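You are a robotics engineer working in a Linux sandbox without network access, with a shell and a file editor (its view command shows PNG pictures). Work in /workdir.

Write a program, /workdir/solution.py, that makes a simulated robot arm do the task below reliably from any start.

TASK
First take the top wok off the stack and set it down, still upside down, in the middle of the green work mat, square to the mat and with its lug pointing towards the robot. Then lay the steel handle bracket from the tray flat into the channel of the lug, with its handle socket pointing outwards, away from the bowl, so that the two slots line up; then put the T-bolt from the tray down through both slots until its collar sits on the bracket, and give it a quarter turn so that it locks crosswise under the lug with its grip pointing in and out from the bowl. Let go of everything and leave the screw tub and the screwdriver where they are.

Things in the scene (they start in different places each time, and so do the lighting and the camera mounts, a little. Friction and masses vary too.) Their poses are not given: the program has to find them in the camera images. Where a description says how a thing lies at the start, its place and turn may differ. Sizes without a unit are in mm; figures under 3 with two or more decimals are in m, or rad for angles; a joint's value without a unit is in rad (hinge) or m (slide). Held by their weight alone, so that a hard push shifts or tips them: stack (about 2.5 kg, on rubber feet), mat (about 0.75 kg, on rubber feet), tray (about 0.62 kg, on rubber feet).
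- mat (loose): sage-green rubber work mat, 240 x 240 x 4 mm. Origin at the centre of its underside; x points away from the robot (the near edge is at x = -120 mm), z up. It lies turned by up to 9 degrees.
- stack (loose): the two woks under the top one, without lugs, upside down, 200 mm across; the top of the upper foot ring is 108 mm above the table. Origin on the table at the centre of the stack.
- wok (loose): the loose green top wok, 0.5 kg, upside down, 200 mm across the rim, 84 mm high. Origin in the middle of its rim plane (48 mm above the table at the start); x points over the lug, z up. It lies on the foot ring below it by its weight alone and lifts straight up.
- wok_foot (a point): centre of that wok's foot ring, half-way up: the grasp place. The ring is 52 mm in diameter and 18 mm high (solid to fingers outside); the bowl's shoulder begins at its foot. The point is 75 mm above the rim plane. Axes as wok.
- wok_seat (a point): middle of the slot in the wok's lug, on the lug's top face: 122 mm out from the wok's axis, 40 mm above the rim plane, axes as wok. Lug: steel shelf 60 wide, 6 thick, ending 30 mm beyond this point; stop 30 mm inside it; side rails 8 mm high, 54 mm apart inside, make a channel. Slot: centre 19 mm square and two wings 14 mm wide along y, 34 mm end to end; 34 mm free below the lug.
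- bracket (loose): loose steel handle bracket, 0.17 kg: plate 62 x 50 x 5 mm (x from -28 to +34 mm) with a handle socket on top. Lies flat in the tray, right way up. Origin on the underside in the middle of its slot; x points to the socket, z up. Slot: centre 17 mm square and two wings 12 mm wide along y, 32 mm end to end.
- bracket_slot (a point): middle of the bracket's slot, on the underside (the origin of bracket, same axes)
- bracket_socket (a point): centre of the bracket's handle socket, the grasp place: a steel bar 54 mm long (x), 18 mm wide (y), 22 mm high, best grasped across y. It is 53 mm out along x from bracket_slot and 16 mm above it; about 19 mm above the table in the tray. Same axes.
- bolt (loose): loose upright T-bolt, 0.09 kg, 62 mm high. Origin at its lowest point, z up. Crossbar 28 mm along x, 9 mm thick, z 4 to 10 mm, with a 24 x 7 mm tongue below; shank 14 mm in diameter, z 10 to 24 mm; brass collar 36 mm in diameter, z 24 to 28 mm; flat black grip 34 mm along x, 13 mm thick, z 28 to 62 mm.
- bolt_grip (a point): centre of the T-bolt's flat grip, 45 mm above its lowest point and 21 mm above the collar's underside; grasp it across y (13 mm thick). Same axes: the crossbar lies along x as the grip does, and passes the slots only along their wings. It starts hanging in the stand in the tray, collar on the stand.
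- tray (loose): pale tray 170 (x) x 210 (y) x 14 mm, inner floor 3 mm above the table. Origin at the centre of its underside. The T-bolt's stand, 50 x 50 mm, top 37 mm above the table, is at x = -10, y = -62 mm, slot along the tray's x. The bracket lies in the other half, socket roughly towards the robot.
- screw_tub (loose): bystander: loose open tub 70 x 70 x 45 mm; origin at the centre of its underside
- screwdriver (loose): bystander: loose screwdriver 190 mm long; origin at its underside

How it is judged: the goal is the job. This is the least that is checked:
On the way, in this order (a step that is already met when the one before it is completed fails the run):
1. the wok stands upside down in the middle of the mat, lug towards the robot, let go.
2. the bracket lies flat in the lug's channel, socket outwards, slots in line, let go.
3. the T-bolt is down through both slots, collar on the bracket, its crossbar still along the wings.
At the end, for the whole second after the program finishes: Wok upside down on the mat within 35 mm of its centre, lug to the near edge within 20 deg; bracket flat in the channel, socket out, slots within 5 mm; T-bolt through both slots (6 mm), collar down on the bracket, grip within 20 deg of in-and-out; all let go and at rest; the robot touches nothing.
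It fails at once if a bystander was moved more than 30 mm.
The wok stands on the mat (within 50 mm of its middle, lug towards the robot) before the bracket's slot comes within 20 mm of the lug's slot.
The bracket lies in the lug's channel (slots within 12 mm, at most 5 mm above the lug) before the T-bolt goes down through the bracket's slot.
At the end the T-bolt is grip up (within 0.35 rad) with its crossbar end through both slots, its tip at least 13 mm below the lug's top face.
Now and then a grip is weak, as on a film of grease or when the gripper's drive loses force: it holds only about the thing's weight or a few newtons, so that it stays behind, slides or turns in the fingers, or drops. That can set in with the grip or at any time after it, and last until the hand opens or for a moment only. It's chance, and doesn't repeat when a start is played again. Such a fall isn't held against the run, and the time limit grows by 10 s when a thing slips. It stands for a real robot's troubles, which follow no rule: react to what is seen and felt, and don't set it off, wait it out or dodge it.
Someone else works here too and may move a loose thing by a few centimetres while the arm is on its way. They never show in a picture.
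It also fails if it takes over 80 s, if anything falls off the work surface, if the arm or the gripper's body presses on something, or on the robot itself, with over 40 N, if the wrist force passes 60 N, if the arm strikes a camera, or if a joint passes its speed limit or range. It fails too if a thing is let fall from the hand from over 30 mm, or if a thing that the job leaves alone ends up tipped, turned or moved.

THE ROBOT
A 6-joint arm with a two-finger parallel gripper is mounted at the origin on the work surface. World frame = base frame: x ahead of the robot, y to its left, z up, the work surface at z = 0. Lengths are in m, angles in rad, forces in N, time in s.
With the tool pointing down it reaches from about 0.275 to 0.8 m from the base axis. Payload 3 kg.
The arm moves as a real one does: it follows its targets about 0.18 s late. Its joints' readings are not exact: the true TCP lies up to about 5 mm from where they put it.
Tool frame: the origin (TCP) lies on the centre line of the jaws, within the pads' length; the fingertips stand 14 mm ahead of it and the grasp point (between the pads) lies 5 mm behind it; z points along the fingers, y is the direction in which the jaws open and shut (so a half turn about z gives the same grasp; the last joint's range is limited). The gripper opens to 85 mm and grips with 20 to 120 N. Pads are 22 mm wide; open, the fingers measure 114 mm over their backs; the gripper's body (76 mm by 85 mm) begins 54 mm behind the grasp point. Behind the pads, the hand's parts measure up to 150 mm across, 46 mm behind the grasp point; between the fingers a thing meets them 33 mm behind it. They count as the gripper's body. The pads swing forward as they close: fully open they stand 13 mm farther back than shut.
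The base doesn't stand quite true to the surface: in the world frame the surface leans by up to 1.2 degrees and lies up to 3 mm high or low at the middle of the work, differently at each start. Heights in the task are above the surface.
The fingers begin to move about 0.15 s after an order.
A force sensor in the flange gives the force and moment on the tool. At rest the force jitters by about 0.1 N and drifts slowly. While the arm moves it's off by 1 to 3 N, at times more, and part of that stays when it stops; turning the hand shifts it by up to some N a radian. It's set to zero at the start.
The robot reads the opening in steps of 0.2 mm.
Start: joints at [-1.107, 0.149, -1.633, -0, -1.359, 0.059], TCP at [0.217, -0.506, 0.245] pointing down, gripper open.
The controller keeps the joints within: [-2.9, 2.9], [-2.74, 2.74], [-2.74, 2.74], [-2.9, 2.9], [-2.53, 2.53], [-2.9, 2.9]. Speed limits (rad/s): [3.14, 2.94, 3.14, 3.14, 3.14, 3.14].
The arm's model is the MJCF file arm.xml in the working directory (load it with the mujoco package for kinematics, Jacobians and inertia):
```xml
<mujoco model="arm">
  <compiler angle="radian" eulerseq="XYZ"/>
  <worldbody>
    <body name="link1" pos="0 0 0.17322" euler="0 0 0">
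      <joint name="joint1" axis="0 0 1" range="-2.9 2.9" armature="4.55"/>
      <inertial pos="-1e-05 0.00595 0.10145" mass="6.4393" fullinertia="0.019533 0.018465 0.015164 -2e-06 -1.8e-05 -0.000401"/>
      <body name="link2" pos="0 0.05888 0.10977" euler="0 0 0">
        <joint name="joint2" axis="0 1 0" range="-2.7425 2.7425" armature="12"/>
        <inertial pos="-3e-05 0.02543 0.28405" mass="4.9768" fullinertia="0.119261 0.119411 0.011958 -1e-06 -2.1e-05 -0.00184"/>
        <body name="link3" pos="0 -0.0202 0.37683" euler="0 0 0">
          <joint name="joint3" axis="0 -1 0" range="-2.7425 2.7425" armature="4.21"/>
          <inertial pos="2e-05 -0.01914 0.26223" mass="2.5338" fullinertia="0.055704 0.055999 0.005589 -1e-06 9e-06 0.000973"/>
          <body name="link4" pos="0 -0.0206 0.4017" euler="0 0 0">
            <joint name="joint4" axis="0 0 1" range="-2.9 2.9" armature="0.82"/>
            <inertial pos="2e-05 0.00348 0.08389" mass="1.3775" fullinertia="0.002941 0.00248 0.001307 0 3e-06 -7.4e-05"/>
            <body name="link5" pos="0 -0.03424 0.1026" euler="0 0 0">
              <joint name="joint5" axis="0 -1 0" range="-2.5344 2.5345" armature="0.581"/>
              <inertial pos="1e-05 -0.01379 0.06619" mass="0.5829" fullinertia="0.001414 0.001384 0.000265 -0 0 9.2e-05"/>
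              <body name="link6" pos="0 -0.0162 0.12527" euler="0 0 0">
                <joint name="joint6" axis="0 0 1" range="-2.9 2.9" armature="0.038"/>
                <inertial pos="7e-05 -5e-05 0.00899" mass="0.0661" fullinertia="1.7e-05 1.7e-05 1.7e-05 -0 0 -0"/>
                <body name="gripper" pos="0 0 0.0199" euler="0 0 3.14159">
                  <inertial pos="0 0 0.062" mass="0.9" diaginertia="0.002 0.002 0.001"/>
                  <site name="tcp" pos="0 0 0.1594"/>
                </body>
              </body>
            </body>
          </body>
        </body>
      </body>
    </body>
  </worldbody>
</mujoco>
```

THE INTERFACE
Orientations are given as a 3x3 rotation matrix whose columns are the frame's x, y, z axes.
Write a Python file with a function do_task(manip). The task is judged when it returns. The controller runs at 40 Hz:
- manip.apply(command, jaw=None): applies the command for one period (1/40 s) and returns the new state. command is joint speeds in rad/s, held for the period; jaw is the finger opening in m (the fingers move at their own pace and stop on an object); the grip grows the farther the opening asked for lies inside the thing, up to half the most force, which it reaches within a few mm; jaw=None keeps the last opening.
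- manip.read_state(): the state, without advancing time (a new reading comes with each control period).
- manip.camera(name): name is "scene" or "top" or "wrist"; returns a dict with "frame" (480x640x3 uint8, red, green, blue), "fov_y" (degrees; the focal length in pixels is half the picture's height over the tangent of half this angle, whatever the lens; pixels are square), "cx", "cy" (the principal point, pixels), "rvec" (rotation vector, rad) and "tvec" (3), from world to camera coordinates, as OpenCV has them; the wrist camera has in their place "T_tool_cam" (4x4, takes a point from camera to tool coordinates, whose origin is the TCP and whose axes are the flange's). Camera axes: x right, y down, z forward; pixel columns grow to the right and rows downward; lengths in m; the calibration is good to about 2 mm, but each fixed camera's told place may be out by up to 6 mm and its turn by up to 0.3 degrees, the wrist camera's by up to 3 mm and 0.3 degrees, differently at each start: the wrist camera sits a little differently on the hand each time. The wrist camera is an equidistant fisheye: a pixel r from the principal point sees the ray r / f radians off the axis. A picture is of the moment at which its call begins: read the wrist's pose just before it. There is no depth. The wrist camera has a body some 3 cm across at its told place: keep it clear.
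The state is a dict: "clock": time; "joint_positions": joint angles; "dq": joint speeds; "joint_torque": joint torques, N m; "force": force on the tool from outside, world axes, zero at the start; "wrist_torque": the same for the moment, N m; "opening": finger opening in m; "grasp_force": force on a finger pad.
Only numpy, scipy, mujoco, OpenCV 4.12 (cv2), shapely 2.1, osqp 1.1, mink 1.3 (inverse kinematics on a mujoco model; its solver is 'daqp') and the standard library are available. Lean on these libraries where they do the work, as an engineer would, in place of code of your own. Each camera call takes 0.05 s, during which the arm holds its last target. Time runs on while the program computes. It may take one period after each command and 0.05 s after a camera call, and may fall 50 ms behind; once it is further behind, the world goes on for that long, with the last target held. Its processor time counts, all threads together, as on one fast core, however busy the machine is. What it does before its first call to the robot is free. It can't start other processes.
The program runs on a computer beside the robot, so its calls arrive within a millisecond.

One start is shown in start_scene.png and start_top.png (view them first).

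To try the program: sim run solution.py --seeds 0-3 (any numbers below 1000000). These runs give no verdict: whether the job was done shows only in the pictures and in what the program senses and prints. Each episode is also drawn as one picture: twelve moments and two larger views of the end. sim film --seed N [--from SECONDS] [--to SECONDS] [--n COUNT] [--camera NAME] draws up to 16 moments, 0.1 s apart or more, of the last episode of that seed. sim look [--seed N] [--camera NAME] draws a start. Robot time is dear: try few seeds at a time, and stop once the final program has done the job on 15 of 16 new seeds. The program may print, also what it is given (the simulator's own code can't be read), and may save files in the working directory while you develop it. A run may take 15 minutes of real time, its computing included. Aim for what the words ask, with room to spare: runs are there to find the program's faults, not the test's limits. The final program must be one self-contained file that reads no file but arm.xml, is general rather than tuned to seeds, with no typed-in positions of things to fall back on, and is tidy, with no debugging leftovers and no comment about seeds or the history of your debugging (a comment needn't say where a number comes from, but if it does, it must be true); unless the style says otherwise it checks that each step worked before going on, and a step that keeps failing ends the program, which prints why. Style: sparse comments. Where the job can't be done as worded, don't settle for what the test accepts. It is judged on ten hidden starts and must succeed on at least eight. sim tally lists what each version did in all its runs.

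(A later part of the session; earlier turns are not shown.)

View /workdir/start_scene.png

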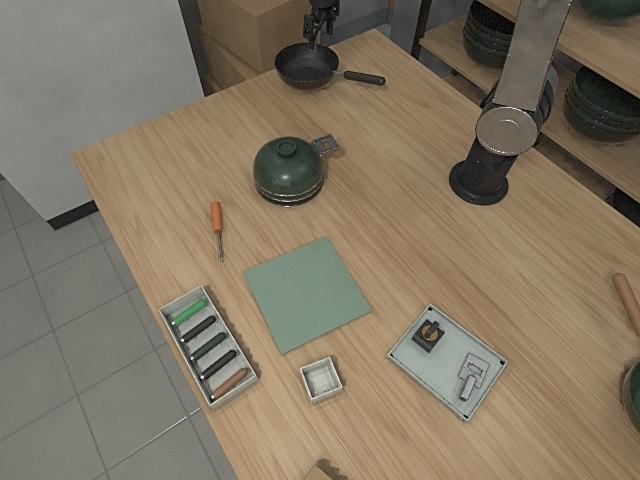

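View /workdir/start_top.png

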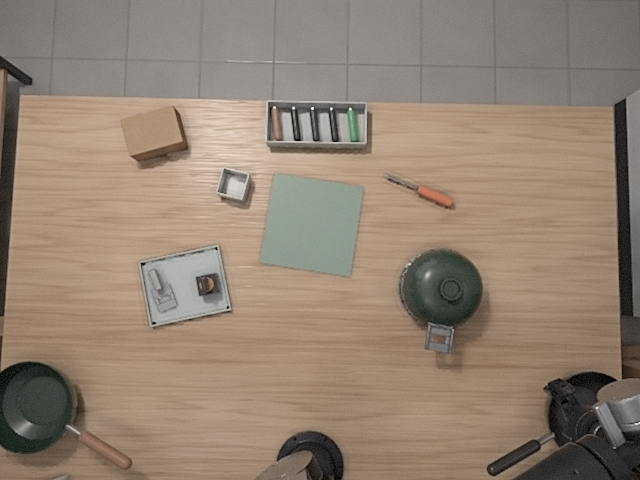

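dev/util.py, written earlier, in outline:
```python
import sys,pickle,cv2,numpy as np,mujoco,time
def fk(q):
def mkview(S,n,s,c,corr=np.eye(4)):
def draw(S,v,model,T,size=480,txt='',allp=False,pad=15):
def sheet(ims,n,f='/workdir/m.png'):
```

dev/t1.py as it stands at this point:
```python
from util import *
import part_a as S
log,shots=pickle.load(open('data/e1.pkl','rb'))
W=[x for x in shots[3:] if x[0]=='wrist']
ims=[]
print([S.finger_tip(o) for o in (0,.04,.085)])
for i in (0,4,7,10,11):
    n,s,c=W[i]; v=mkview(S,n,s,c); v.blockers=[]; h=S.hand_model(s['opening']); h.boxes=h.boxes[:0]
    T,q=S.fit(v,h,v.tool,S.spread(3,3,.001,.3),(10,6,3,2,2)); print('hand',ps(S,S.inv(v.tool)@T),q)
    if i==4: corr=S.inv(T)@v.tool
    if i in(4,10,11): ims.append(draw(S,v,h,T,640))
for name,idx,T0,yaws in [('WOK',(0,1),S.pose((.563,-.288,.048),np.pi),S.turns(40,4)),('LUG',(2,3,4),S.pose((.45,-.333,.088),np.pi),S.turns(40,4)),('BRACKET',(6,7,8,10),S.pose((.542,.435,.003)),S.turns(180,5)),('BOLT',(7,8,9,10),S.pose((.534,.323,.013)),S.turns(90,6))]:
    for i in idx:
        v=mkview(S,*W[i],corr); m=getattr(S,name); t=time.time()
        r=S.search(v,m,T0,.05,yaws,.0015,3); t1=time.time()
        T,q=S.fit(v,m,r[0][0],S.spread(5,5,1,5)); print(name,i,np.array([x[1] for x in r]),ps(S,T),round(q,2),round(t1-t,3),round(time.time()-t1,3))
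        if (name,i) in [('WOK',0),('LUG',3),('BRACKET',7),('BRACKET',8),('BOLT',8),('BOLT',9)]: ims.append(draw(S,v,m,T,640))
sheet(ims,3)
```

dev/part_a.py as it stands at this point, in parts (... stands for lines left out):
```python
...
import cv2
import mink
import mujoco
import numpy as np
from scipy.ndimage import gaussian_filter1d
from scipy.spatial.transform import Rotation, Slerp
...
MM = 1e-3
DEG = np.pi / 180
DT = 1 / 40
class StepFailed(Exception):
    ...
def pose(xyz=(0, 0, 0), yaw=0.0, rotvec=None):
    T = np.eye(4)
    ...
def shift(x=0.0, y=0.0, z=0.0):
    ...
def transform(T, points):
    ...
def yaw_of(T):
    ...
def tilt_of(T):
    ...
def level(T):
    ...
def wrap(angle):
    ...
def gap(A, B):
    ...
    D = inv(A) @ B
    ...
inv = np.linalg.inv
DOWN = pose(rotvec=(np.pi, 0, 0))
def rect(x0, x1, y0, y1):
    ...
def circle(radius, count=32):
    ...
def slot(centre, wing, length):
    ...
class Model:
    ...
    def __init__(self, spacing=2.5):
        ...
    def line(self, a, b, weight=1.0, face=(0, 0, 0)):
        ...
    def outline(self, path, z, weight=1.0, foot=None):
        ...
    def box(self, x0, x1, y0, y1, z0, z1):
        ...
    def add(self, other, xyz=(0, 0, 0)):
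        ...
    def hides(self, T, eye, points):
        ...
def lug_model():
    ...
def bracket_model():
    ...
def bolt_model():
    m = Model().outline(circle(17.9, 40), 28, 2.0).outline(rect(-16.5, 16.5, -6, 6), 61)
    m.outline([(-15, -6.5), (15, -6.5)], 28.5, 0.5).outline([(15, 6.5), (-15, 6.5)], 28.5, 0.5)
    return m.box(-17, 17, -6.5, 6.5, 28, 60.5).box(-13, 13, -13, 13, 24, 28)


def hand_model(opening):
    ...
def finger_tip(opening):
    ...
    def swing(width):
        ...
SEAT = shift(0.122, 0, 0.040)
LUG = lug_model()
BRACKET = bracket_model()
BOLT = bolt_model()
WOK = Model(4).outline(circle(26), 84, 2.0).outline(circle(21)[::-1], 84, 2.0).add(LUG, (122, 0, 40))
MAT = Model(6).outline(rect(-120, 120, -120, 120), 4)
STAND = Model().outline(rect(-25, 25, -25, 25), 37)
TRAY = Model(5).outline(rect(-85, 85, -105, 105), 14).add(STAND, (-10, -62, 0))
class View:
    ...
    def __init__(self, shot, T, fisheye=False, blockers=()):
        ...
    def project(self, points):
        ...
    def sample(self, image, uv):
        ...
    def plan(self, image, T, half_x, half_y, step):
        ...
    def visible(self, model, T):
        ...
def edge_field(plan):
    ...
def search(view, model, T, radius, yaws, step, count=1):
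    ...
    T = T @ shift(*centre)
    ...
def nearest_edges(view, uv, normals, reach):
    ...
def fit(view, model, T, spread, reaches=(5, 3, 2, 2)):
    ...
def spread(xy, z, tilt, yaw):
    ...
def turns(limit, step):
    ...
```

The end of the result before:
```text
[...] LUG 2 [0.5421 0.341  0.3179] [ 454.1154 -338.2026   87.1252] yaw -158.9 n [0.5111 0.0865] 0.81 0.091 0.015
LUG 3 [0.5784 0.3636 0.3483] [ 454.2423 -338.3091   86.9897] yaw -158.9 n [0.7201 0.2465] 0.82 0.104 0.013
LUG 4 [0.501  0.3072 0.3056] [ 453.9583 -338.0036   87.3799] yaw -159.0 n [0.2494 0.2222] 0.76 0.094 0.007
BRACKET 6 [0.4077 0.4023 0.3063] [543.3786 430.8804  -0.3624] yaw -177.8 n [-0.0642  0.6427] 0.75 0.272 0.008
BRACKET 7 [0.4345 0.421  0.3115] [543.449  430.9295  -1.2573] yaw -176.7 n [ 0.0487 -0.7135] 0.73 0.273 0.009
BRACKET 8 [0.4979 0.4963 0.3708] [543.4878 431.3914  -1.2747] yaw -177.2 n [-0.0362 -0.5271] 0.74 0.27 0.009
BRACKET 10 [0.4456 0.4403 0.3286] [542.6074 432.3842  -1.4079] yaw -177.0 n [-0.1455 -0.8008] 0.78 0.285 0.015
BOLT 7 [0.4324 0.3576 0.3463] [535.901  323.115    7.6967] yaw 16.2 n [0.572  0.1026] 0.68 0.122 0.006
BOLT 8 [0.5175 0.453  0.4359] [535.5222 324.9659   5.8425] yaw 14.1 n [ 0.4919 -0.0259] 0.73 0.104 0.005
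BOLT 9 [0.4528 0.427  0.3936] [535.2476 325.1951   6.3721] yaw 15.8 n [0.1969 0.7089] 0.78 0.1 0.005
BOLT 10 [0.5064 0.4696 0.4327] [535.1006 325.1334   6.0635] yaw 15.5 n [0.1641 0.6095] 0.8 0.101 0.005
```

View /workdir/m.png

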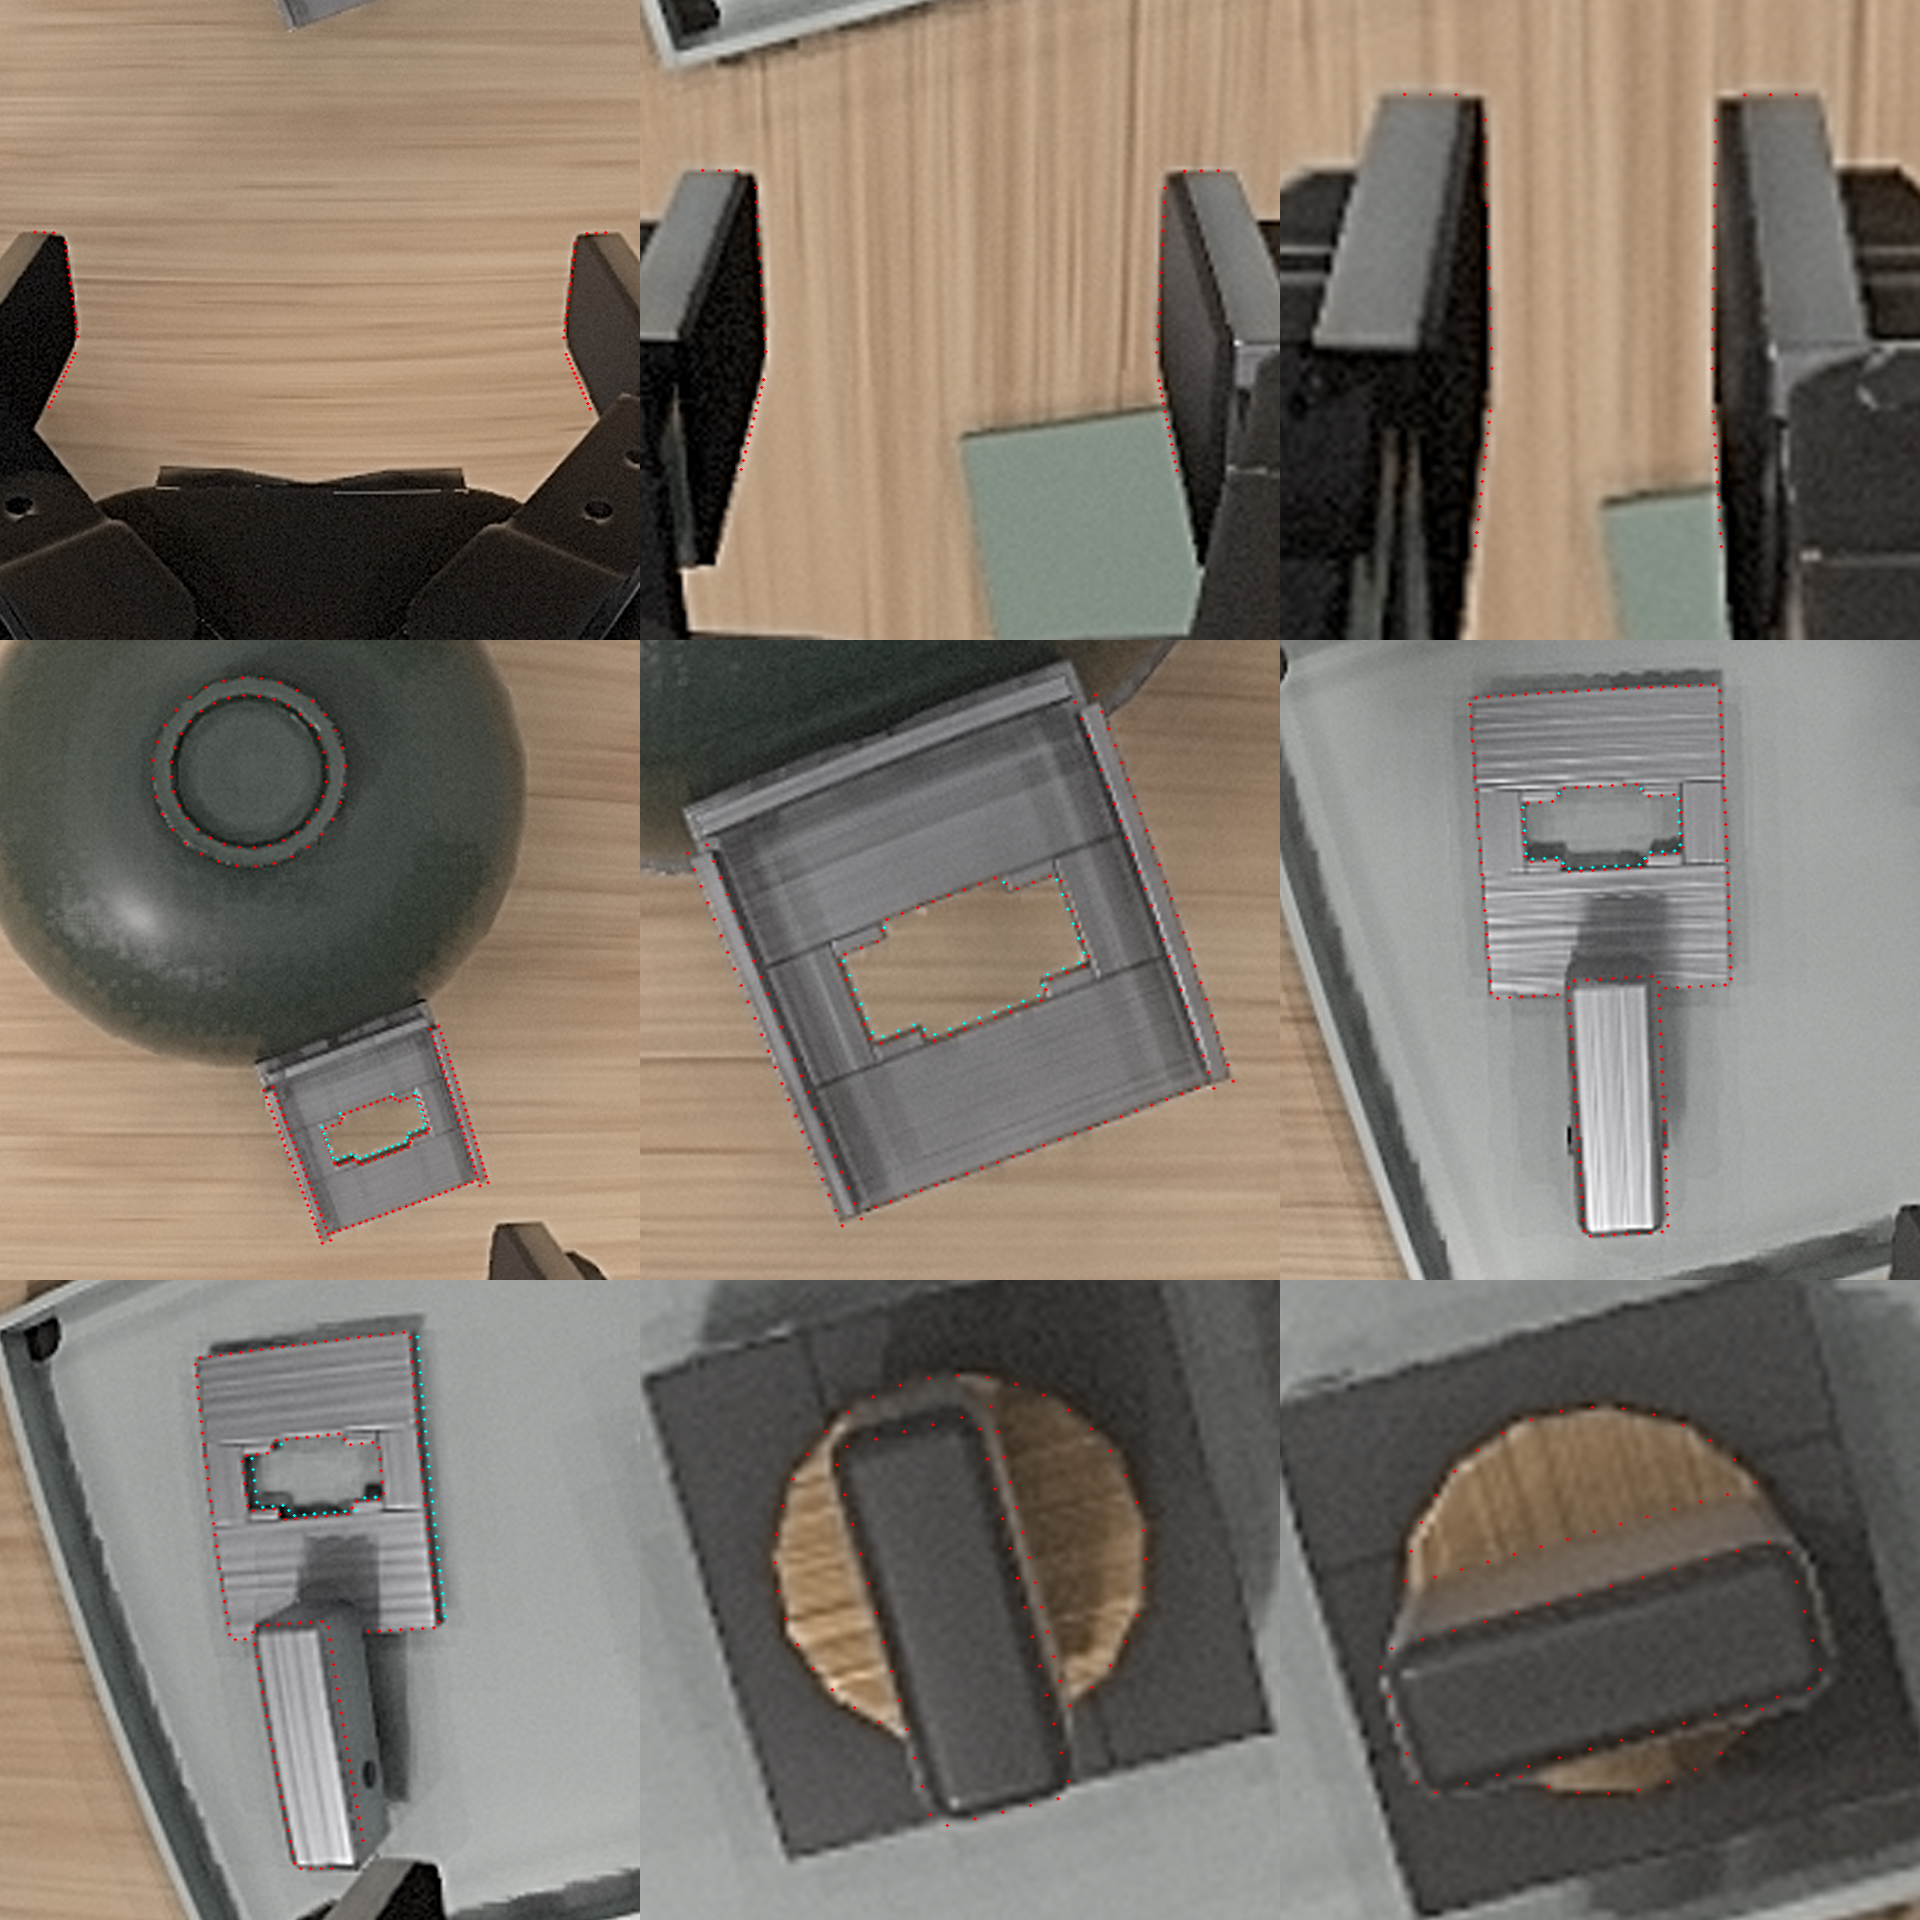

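```bash
cd /workdir/dev; cat > t2.py <<'E'
from util import *
ids=list(range(1,7))+list(range(8,20))
pts={1:[(284,207),(415,225),(165,280)],2:[(338,241),(205,222),(455,320)],3:[(300,205),(460,235),(185,280)],4:[(343,223),(230,245),(470,270)],5:[(347,240),(445,230),(150,325)],6:[(318,200),(195,268),(398,318)]}
for i in range(1,7):
    im=cv2.imread(f'../pics/look_{i}.png'); lab=cv2.cvtColor(cv2.blur(im,(5,5)),cv2.COLOR_BGR2LAB).astype(int)-[0,128,128]
    print(i,[lab[y,x] for x,y in pts[i]],np.median(lab[150:380,60:560].reshape(-1,3),0))
ims=[]
for i in ids:
    im=cv2.imread(f'../pics/look_{i}.png')[80:380,60:560]; lab=cv2.cvtColor(cv2.blur(im,(3,3)),cv2.COLOR_BGR2LAB).astype(float)-[0,128,128]
    L,a,b=lab.transpose(2,0,1); w=np.median(lab.reshape(-1,3),0); print(i,w,end=';')
    o=im//3
    o[(a<-7)&(L>.55*w[0])]=(0,255,0); o[(a<0)&(L<.55*w[0])]=(255,0,0); o[(a>=-7)&(a<2)&(b<.45*w[2])&(L>.7*w[0])]=(0,0,255)
    ims.append(o)
sheet(ims,4)
E
python t2.py
```

View /workdir/m.png

```text
1 [array([156,  -7,   5]), array([84, -4,  3]), array([189,  -2,   2])] [164.   5.  18.]
2 [array([133,  -6,   4]), array([68, -3,  2]), array([141,  -1,   1])] [141.   6.  16.]
3 [array([154,  -7,   5]), array([93, -4,  3]), array([178,  -3,   1])] [161.   5.  17.]
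4 [array([143,  -6,   4]), array([71, -4,  3]), array([193,  -2,   2])] [158.   7.  17.]
5 [array([137,  -7,   4]), array([60, -6,  4]), array([194,  -2,   1])] [146.   4.  14.]
6 [array([122,  -5,   4]), array([60, -1,  4]), array([177,  -1,   2])] [149.   6.  15.]
1 [160.   5.  18.];2 [140.   6.  16.];3 [160.   5.  17.];4 [149.   7.  16.];5 [142.   4.  14.];6 [144.   6.  15.];8 [159.   7.  17.];9 [141.   6.  15.];10 [157.   8.  17.];11 [139.   6.  16.];12 [160.   7.  18.];13 [156.   6.  15.];14 [147.   5.  15.];15 [138.   5.  14.];16 [160.   5.  15.];17 [157.   5.  17.];18 [153.   5.  15.];19 [151.   3.  16.];
```

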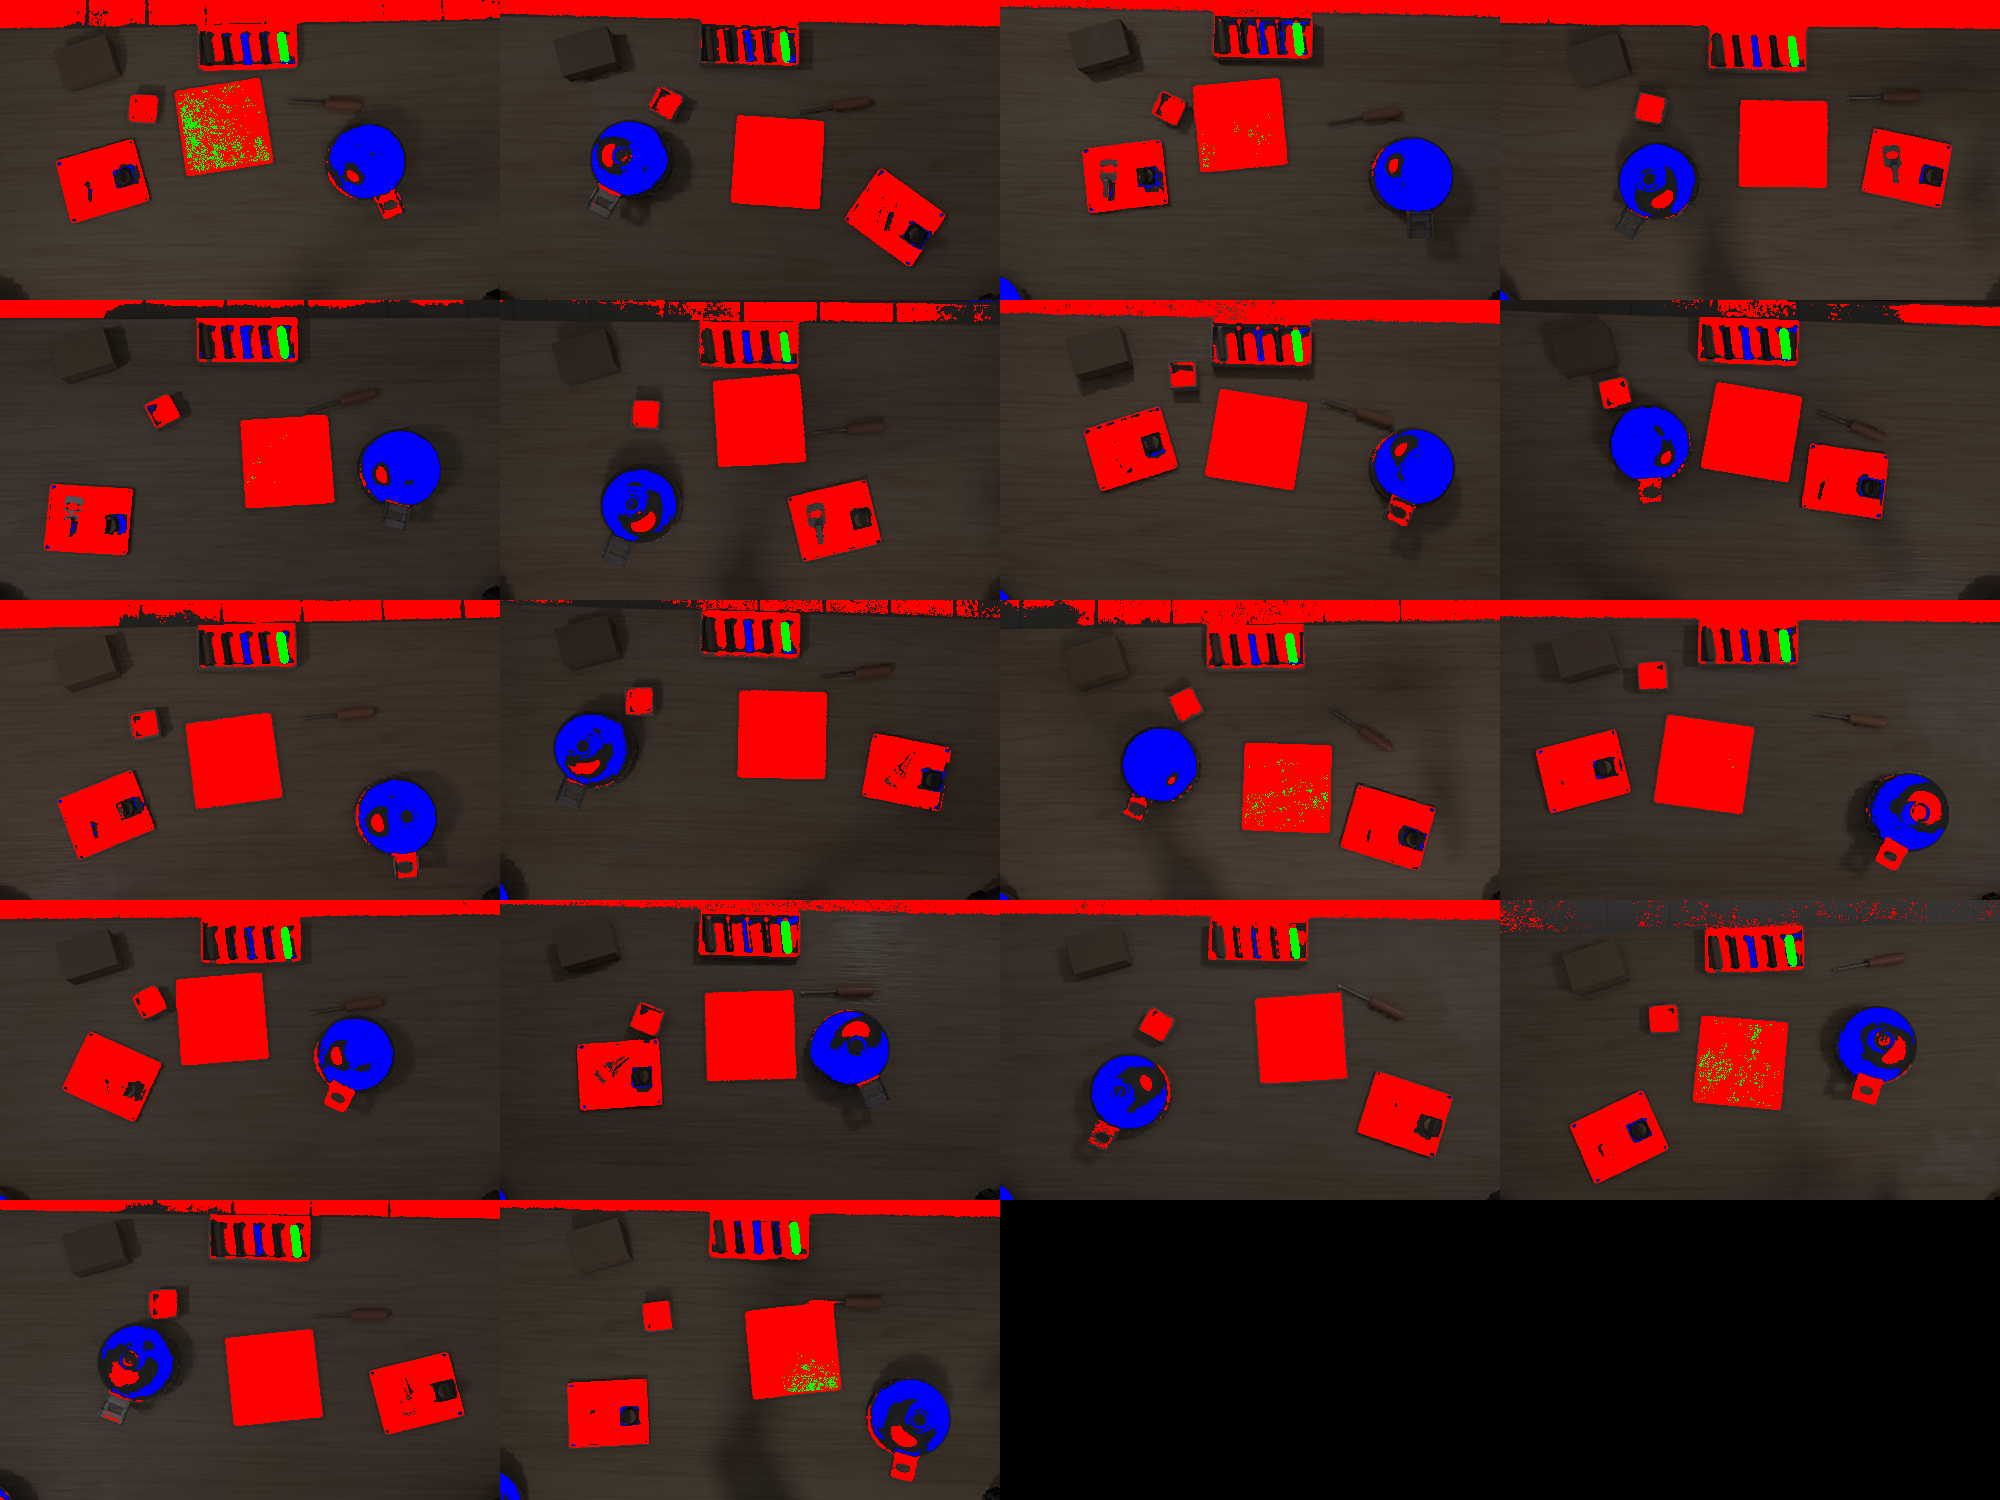

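```bash
cd /workdir; sed -i 's/circle(17.9, 40)/circle(17.8, 40)/' dev/part_a.py; cat > dev/part_b.py <<'E'


def locate(view, model, T, radius, yaws, freedom, step=1.5 * MM):
    """Search around T and refine the best places; returns the pose that fits best and its support."""
    places = search(view, model, T, radius, yaws, step, count=3)
    fits = [fit(view, model, place, freedom) + (score,) for place, score in places]
    return max(fits, key=lambda f: f[1] + f[2])[:2]


def survey(view):
    """Rough poses of the wok, mat and tray, from what is not wood-coloured within the arm's reach."""
    step = 4 * MM
    lab, cells = view.plan(cv2.blur(view.lab, (3, 3)), shift(0.55, 0, 0.02), 0.35, 0.7, step)
    wood = np.median(lab.reshape(-1, 3), axis=0)
    other = lab[..., 2] - 128 < 0.5 * (wood[2] - 128)
    dark = lab[..., 0] < 0.65 * wood[0]
    reach = np.hypot(cells[..., 0], cells[..., 1])

    def blob(mask, width):
        fill = cv2.blur(mask.astype(np.float32), (int(width / step),) * 2, borderType=cv2.BORDER_CONSTANT)
        fill = cv2.GaussianBlur(fill, (0, 0), 3) * (reach < 0.8)
        return cells[np.unravel_index(fill.argmax(), fill.shape)]

    def at_height(point, seen_at, origin):
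        point = view.eye + (point - view.eye) * (view.eye[2] - seen_at) / (view.eye[2] - point[2])
        return shift(point[0], point[1], origin)

    def confirmed(name, model, T, radius, yaws):
        T, support = locate(view, model, T, radius, yaws, spread(10, 3, 0.1, 5), 2.5 * MM)
        if support < 0.4:
            raise StepFailed(f"the {name} is not to be seen in the top camera's picture")
        return T

    mat = confirmed("mat", MAT, at_height(blob(other & ~dark, 0.22), 0, 0), 0.04, turns(24, 2))
    on_mat = (np.abs(transform(inv(mat), cells)[..., :2]) < 0.13).all(2)
    tray = confirmed("tray", TRAY, at_height(blob(other & ~dark & ~on_mat, 0.18), 0, 0), 0.04, turns(180, 4))
    wok = confirmed("wok", WOK, at_height(blob(other & dark, 0.18), 0.08, 0.048), 0.04, turns(180, 4))
    return wok, mat, tray


# ---------------------------------------------------------------- the robot

class Robot:
    WRIST_LIMIT = 2.87
    JOINT_SPEEDS = np.array([1.5, 1.3, 1.5, 2.0, 2.0, 2.5])

    def __init__(self, manip):
        self.manip = manip
        self.config = mink.Configuration(mujoco.MjModel.from_xml_path("arm.xml"))
        self.task = mink.FrameTask("tcp", "site", position_cost=1.0, orientation_cost=1.0)
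        self.state = manip.read_state()
        self.q = np.array(self.state["joint_positions"])
        self.home = self.q.copy()
        self.camera_fix = np.eye(4)
        self.width = None

    def forward(self, q):
        self.config.update(q)
        return self.config.get_transform_frame_to_world("tcp", "site").as_matrix()

    def inverse(self, T, q):
        self.config.update(q)
        self.task.set_target(mink.SE3.from_matrix(T))
        for _ in range(40):
            dq = mink.solve_ik(self.config, [self.task], 1.0, "daqp", damping=1e-6, limits=[])
            size = np.abs(dq).max()
            self.config.integrate_inplace(dq, min(1.0, 0.4 / max(size, 1e-9)))
            if size < 2e-3:
                return self.config.q.copy()
        raise StepFailed("a pose is out of the arm's reach")

    def joints_for(self, T):
        """Joints for a tool pose; a turn that the last joint can't make is cut short."""
        seed = self.home.copy()
        seed[0] = np.arctan2(T[1, 3], T[0, 3])
        seed[5] = wrap(seed[0] - yaw_of(T))
        q = self.inverse(T, seed)
        q[5] = min(wrap(q[5]) + 2 * np.pi * np.arange(-1, 2),
                   key=lambda a: max(abs(a) - self.WRIST_LIMIT, 0) + 0.01 * abs(a - self.q[5]))
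        q[5] = np.clip(q[5], -self.WRIST_LIMIT, self.WRIST_LIMIT)
        return q

    def reachable(self, T):
        return self.forward(self.joints_for(T))

    @property
    def tool(self):
        return self.forward(np.array(self.state["joint_positions"]))

    @property
    def target(self):
        return self.forward(self.q)

    def tick(self, q=None, jaw=None):
        q = self.q if q is None else q
        low, high = self.config.model.jnt_range.T
        if (q < low + 0.01).any() or (q > high - 0.01).any():
            raise StepFailed("a joint would leave its range")
        speeds = np.clip((q - self.q) / DT, -2.7, 2.7)
        self.q = self.q + speeds * DT
        self.state = self.manip.apply(speeds, jaw)
        if self.width is not None and self.state["opening"] < self.width - 4 * MM:
            self.width = None
            raise StepFailed("the thing slipped out of the fingers")

    def wait(self, seconds):
        for _ in range(round(seconds / DT)):
            self.tick()

    def settle(self, tolerance=0.7 * MM):
        for _ in range(32):
            distance, angle = gap(self.tool, self.target)
            if distance < tolerance and angle < 6 * tolerance:
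                break
            self.tick()

    def halt(self):
        """Pull the target back to where the arm is, since it would run on after it."""
        self.tick(np.array(self.state["joint_positions"]))

    @staticmethod
    def profile(seconds):
        u = np.linspace(0, 1, int(seconds / DT) + 2)[1:]
        return u ** 3 * (10 - 15 * u + 6 * u ** 2)

    def duration(self, q, accel):
        distance = gap(self.target, self.forward(q))[0]
        turn = np.abs(q - self.q) / self.JOINT_SPEEDS
        return max(0.2, np.sqrt(5.8 * distance / accel), 1.88 * turn.max(), np.sqrt(1.2 * turn.max()))

    def travel(self, T, accel=2.0):
        """Move through free space, evenly in the joints."""
        start, end = self.q, self.joints_for(T)
        for s in self.profile(self.duration(end, accel)):
            self.tick(start + s * (end - start))

    def move(self, T, accel=0.8, limit=None):
        """Move in a straight line; with a limit, give up on meeting that much force from below."""
        start, rest = self.target, self.state["force"][2]
        slerp = Slerp([0, 1], Rotation.from_matrix([start[:3, :3], T[:3, :3]]))
        for s in self.profile(self.duration(self.inverse(T, self.q), accel)).clip(0, 1):
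            between = pose(start[:3, 3] + s * (T - start)[:3, 3], rotvec=slerp(s).as_rotvec())
            self.tick(self.inverse(between, self.q))
            if limit and self.state["force"][2] - rest > limit:
                self.halt()
                raise StepFailed("the hand met something on the way down")

    def rise_to(self, height):
        self.move(shift(z=max(height - self.target[2, 3], 0)) @ self.target)

    def touch(self, distance, force, speed=0.012):
        """Go down slowly until something pushes back; False if nothing does within the distance."""
        self.settle()
        readings = []
        for _ in range(4):
            self.tick()
            readings.append(self.state["force"][2])
        rest, start = np.mean(readings), self.target
        for k in range(int(distance / speed / DT) + 8):
            self.tick(self.inverse(shift(z=-min((k + 1) * speed * DT, distance)) @ start, self.q))
            if self.state["force"][2] - rest > force:
                self.tick(self.inverse(shift(z=self.tool[2, 3] - start[2, 3]) @ start, self.q))
                return True
        return False

    def set_jaw(self, opening):
        """Order an opening and wait until the fingers stand still."""
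        self.width = None
        self.tick(jaw=opening)
        self.wait(0.2)
        for _ in range(40):
            before = self.state["opening"]
            self.wait(0.05)
            if abs(self.state["opening"] - before) < 0.5 * MM:
                break

    def grip(self, width):
        self.set_jaw(width - 10 * MM)
        self.wait(0.1)
        if not -2.5 * MM < self.state["opening"] - width < 5 * MM:
            raise StepFailed(f"the fingers closed to {self.state['opening'] / MM:.1f} mm, not {width / MM:.0f}")
        self.width = width

    def top_view(self):
        shot = self.manip.camera("top")
        return View(shot, inv(pose(np.ravel(shot["tvec"]), rotvec=np.ravel(shot["rvec"]))))

    def look(self):
        self.settle()
        self.state = self.manip.read_state()
        shot, tool = self.manip.camera("wrist"), self.tool
        T = tool @ self.camera_fix @ np.array(shot["T_tool_cam"])
        return View(shot, T, fisheye=True, blockers=[(hand_model(self.state["opening"]), tool)])

    def calibrate(self):
        """Shift the wrist camera's told place so that the fingertips appear where they are."""
        view = self.look()
        view.blockers = []
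        fingers = hand_model(self.state["opening"])
        fingers.boxes = fingers.boxes[:0]
        seen, support = fit(view, fingers, self.tool, spread(3, 3, 0.001, 0.1), (12, 8, 5, 3, 2, 2))
        if support < 0.4 or gap(seen, self.tool)[0] > 8 * MM:
            raise StepFailed("the wrist camera can't make out the fingertips")
        self.camera_fix = inv(seen) @ self.tool @ self.camera_fix
        self.camera_offset = (inv(seen) @ view.T)[0, 3]


# ---------------------------------------------------------------- the job

def grasp(x, tips, width, yaw=0.0):
    """The tool's pose in a thing's frame, with the fingertips at the given height on it."""
    return pose((x, 0, tips + finger_tip(width)), yaw) @ DOWN


RING_WIDTH, SOCKET_WIDTH, GRIP_WIDTH = 0.052, 0.018, 0.013
PLATE = shift(z=0.005)
BOLT_IN_STAND = shift(-0.010, -0.062, 0.013)
BOLT_SEATED = shift(z=0.005 - 0.024)
RESTING = spread(5, 6, 1, 5)
SUPPORT = 0.5


class Job:
    def __init__(self, manip):
        self.robot = Robot(manip)

    def prepare(self):
        self.wok, self.mat, self.tray = survey(self.robot.top_view())
        self.robot.calibrate()

    def find(self, name, view, model, T, freedom=RESTING, radius=0.07, turn=30):
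        """A thing's pose: near where it is expected or, if it has been moved, farther off."""
        for radius, yaws, step in ((0.008, turns(6, 3), 1 * MM), (radius, turns(turn, 4), 1.5 * MM)):
            found, support = locate(view, model, T, radius, yaws, freedom, step)
            if support > SUPPORT + 0.1:
                break
        if support < SUPPORT:
            raise StepFailed(f"the {name} is not where it was expected")
        return found

    def camera_over(self, T, yaw, height):
        """The tool pose, that much above T, that puts the wrist camera straight over it."""
        return pose(T[:3, 3] + (0, 0, height), yaw) @ shift(-self.robot.camera_offset) @ DOWN

    def pick(self, name, model, T, hold, width, opening, hover):
        """Grasp a thing, looking again from just above it; returns its pose in the hand."""
        robot = self.robot
        robot.tick(jaw=opening)
        for _ in range(4):
            above = shift(z=hover) @ robot.reachable(level(T) @ hold)
            robot.travel(above)
            before, T = T, self.find(name, robot.look(), model, T)
            if gap(before, T)[0] < 8 * MM:
                break
        else:
            raise StepFailed(f"the {name} does not keep still")
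        goal = robot.reachable(level(T) @ hold)
        robot.move(shift(z=hover * 0.8) @ goal)
        robot.move(goal, 0.4, limit=10)
        robot.settle()
        robot.grip(width)
        return T

    def in_hand(self, name, view, model, held, freedom):
        """Measure a held thing's pose in the hand, and mark it as blocking the view."""
        tool = self.robot.tool
        T, support = locate(view, model, tool @ held, 0.004, turns(2, 2), freedom, 0.7 * MM)
        if support < SUPPORT:
            raise StepFailed(f"the {name} has shifted in the fingers")
        view.blockers.append((model, T))
        return inv(tool) @ T

    def place_wok(self):
        robot = self.robot
        side = 1
        hold = grasp(0, 0.069, RING_WIDTH, side * np.pi / 2)
        robot.travel(self.camera_over(self.wok @ shift(0.04), yaw_of(self.wok @ hold), 0.16))
        self.wok = self.find("wok", robot.look(), WOK, self.wok)
        self.wok = self.pick("wok", WOK, self.wok, hold, RING_WIDTH, 0.08, 0.03)
        held = inv(robot.tool) @ self.wok
        robot.move(shift(z=0.075) @ robot.target)
        held = self.in_hand("wok", robot.look(), WOK, held, spread(2, 2, 2, 2))
        goal = level(self.mat) @ pose((0, 0, 0.004), np.pi)
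        robot.travel(shift(z=robot.target[2, 3] - (goal @ hold)[2, 3]) @ goal @ hold, 1.5)
        robot.move(shift(z=0.04) @ goal @ hold)
        view = robot.look()
        held = self.in_hand("wok", view, WOK, held, spread(2, 2, 2, 2))
        self.mat = self.find("mat", view, MAT, self.mat)
        goal = level(self.mat) @ pose((0, 0, 0.004), np.pi)
        robot.move(shift(z=0.007) @ goal @ inv(held))
        if not robot.touch(0.02, 2.5):
            raise StepFailed("the wok did not meet the mat")
        self.wok = robot.tool @ held
        robot.set_jaw(0.08)
        robot.rise_to(self.wok[2, 3] + 0.14)
        view = robot.look()
        self.wok = self.find("wok", view, WOK, self.wok)
        view.blockers.append((WOK, self.wok))
        self.mat = self.find("mat", view, MAT, self.mat)
        print("wok on mat", inv(self.mat) @ self.wok[:, 3], wrap(yaw_of(inv(self.mat) @ self.wok) - np.pi) / DEG)

    def place_bracket(self):
        robot = self.robot
        hold = grasp(0.042, 0.009, SOCKET_WIDTH, np.pi)
        robot.tick(jaw=0.085)
        robot.travel(self.camera_over(self.tray @ shift(0.02), np.arctan2(self.tray[1, 3], self.tray[0, 3]), 0.16))
        view = robot.look()
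        self.tray = self.find("tray", view, TRAY, self.tray)
        bracket, support = locate(view, BRACKET, self.tray @ shift(-0.026, 0.02, 0.003), 0.07, turns(180, 5), RESTING, 1.5 * MM)
        if support < SUPPORT:
            raise StepFailed("the bracket is not in the tray")
        bracket = self.pick("bracket", BRACKET, bracket, hold, SOCKET_WIDTH, 0.034, 0.07)
        robot.move(shift(z=0.09) @ robot.target)
        held = self.in_hand("bracket", robot.look(), BRACKET, inv(hold), spread(3, 2, 2, 2))
        seat = level(self.wok @ SEAT)
        side = np.sign((inv(seat) @ bracket)[1, 3])
        robot.travel(seat @ shift(0.02, side * 0.065, 0.045) @ hold, 1.5)
        view = robot.look()
        held = self.in_hand("bracket", view, BRACKET, held, spread(3, 2, 2, 2))
        seat = self.find("lug", view, LUG, seat)
        robot.move(level(seat) @ shift(z=0.022) @ inv(held))
        view = robot.look()
        held = self.in_hand("bracket", view, BRACKET, held, spread(3, 2, 2, 2))
        fit(view, LUG, seat, spread(1, 1, 0.3, 1))
        robot.move(level(seat) @ shift(z=0.011) @ inv(held))
        touched = robot.touch(0.018, 2.0)
        print("bracket at touch", touched, (inv(seat) @ robot.tool @ held)[:3, 3] / MM)
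        robot.set_jaw(0.034)
        robot.rise_to(seat[2, 3] + 0.06)
        view = robot.look()
        self.bracket = self.find("bracket", view, BRACKET, seat)
        view.blockers.append((BRACKET, self.bracket))
        self.seat, _ = fit(view, LUG, seat, spread(1, 1, 0.3, 1))
        print("bracket in seat", (inv(self.seat) @ self.bracket)[:3, 3] / MM, yaw_of(inv(self.seat) @ self.bracket) / DEG)
        robot.rise_to(0.13)

    def lock_bolt(self):
        robot = self.robot
        hold = grasp(0, 0.039, GRIP_WIDTH)
        bolt = self.tray @ BOLT_IN_STAND
        if np.cos(yaw_of(bolt) - np.arctan2(bolt[1, 3], bolt[0, 3])) < 0:
            bolt = bolt @ pose(yaw=np.pi)
        robot.tick(jaw=0.045)
        robot.travel(self.camera_over(bolt @ shift(0.02), yaw_of(bolt), 0.11))
        bolt = self.find("bolt", robot.look(), BOLT, bolt)
        bolt = self.pick("bolt", BOLT, bolt, hold, GRIP_WIDTH, 0.04, 0.035)
        held = inv(robot.tool) @ bolt
        robot.move(shift(z=0.07) @ robot.target)
        held = self.in_hand("bolt", robot.look(), BOLT, held, spread(2, 2, 1, 1))
        side = np.sign((inv(self.bracket) @ bolt)[1, 3])
        across = pose(yaw=-side * np.pi / 2)
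        robot.travel(self.camera_over(self.bracket, yaw_of(self.bracket @ across), 0.09), 1.5)
        view = robot.look()
        held = self.in_hand("bolt", view, BOLT, held, spread(2, 2, 1, 1))
        self.bracket = self.find("bracket", view, BRACKET, self.bracket)
        goal = level(self.bracket) @ BOLT_SEATED @ across
        robot.move(shift(z=0.055) @ goal @ inv(held))
        robot.move(shift(z=0.029) @ goal @ inv(held))
        view = robot.look()
        held = self.in_hand("bolt", view, BOLT, held, spread(2, 2, 1, 1))
        fit(view, BRACKET, self.bracket, spread(1, 1, 0.3, 1))
        touched = robot.touch(0.036, 3.0, 0.015)
        depth = (inv(goal) @ robot.tool @ held)[:3, 3] / MM
        print("bolt at touch", touched, depth)
        if depth[2] > 4:
            raise StepFailed("the bolt is blocked")
        robot.wait(0.2)
        bolt = robot.target @ held
        robot.move(shift(z=0.0005) @ bolt @ pose(yaw=np.pi * np.sign(side) * -0.5) @ inv(held))
        robot.settle()
        bolt = robot.tool @ held
        robot.set_jaw(0.04)
        robot.rise_to(self.bracket[2, 3] + 0.08)
        bolt = self.find("bolt", robot.look(), BOLT, bolt)
        print("bolt final", (inv(self.bracket @ BOLT_SEATED) @ bolt)[:3, 3] / MM, yaw_of(inv(self.bracket) @ bolt) / DEG)


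def do_task(manip):
    job = Job(manip)
    for step in (job.prepare, job.place_wok, job.place_bracket, job.lock_bolt):
        try:
            step()
            print(step.__name__, "done at", job.robot.state["clock"])
        except StepFailed as failure:
            print(f"{step.__name__} failed: {failure}")
            job.robot.wait(1)
            return
E
cat > dev/rec_tail.py <<'E'


# ---- development recorder
import pickle as _pk, time as _tm, traceback as _tb
_REC = dict(states=[], views=[], fits=[])
_View_init, _fit0, _locate0, _do0 = View.__init__, fit, locate, do_task
_depth = [0]
def _vi(self, shot, T, fisheye=False, blockers=()):
    _View_init(self, shot, T, fisheye, blockers); self.idx = len(_REC['views'])
    _REC['views'].append((shot, T, fisheye, _REC['states'][-1][1] if _REC['states'] else None))
View.__init__ = _vi
def _name(m):
    return next((k for k, v in globals().items() if v is m), 'hand')
def _note(view, model, T0, r):
    _REC['fits'].append((view.idx, _name(model), T0, r[0], r[1], [(_name(b), t) for b, t in view.blockers]))
def fit(view, model, T, *a, **k):
    r = _fit0(view, model, T, *a, **k)
    if not _depth[0]: _note(view, model, T, r)
    return r
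def locate(view, model, T, *a, **k):
    _depth[0] += 1; r = _locate0(view, model, T, *a, **k); _depth[0] -= 1
    _note(view, model, T, r); return r
class _M:
    def __init__(s, m): s.m = m
    def apply(s, c, jaw=None):
        st = s.m.apply(c, jaw); _REC['states'].append((np.array(c), st, jaw)); return st
    def read_state(s):
        st = s.m.read_state(); _REC['states'].append((np.zeros(6), st, None)); return st
    def camera(s, n): return s.m.camera(n)
def do_task(manip):
    np.set_printoptions(precision=3, suppress=True)
    for v in _REC.values(): v.clear()
    try: _do0(_M(manip))
    except Exception: print(_tb.format_exc())
    tag = '%04d' % (int(_REC['views'][0][0]['fov_y'] * 1e5) % 10000)
    print('rec', tag); _pk.dump(_REC, open(f'dev/data/r{tag}.pkl', 'wb'))
E
cat > dev/build.sh <<'E'
cd /workdir; cat dev/part_a.py dev/part_b.py > solution.py; cat solution.py dev/rec_tail.py > dev/rec.py
E
cat > dev/show.py <<'E'
import sys; sys.path.insert(0,'/workdir')
from util import *
import solution as S
def load(tag): return pickle.load(open(f'/workdir/dev/data/r{tag}.pkl','rb'))
def getview(R,i,bl=None):
    shot,T,fe,st=R['views'][i]; v=S.View(shot,T,fe); v.st=st; v.tool=fk(st['joint_positions'])
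    v.blockers=[((S.hand_model(st['opening']) if n=='hand' else getattr(S,n)),t) for n,t in bl] if bl is not None else ([(S.hand_model(st['opening']),v.tool)] if fe else [])
    return v
if __name__=='__main__':
    R=load(sys.argv[1]); ims=[]
    sel=eval(sys.argv[2]) if len(sys.argv)>2 else range(1000)
    for k,(i,n,T0,T,q,bl) in enumerate(R['fits']):
        v=getview(R,i,bl); m=getattr(S,n) if n!='hand' else S.hand_model(v.st['opening'])
        print(k,f"v{i} t={v.st['clock']:.1f}",n,f'{q:.2f}',ps(S,T),'| d',(S.inv(T0)@T)[:3,3].round(4)*1e3,'| tool',(S.inv(v.tool)@T)[:3,3].round(4)*1e3)
        if k in sel: ims.append(draw(S,v,m,T,390,f'{k} {n} {q:.2f}',n=='hand'))
    sheet(ims,5)
E
sh dev/build.sh; cd dev; cat > t3.py <<'E'
from show import *
log,shots=pickle.load(open('data/e1.pkl','rb'))
n,s,c=shots[0]
ids=list(range(1,7))+list(range(8,20)); ims=[]
for i in ids:
    c=dict(c,frame=cv2.imread(f'../pics/look_{i}.png')[...,::-1].copy()); v=mkview(S,n,s,c); t=time.time()
    try: r=S.survey(v)
    except Exception as e: print(i,e); continue
    print(i,round(time.time()-t,2),[(x[:2,3].round(3),round(S.yaw_of(x)/S.DEG),round(S.fit(v,m,x,S.spread(1,1,.1,1))[1],2)) for x,m in zip(r,(S.WOK,S.MAT,S.TRAY))])
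E
OMP_NUM_THREADS=1 python t3.py
```

```text
1 0.93 [(array([ 0.561, -0.286]), 14, np.float64(0.44)), (array([0.663, 0.077]), 8, np.float64(0.75)), (array([0.529, 0.394]), 15, np.float64(0.89))]
2 the wok is not to be seen in the top camera's picture
3 the wok is not to be seen in the top camera's picture
4 the wok is not to be seen in the top camera's picture
5 the mat is not to be seen in the top camera's picture
6 the mat is not to be seen in the top camera's picture
8 the mat is not to be seen in the top camera's picture
9 the mat is not to be seen in the top camera's picture
10 the wok is not to be seen in the top camera's picture
11 the wok is not to be seen in the top camera's picture
12 1.03 [(array([0.564, 0.236]), -26, np.float64(0.42)), (array([ 0.5  , -0.086]), -3, np.float64(0.76)), (array([ 0.393, -0.343]), -19, np.float64(0.79))]
13 the wok is not to be seen in the top camera's picture
14 the wok is not to be seen in the top camera's picture
15 the wok is not to be seen in the top camera's picture
16 the wok is not to be seen in the top camera's picture
17 the wok is not to be seen in the top camera's picture
18 the mat is not to be seen in the top camera's picture
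19 the wok is not to be seen in the top camera's picture
```

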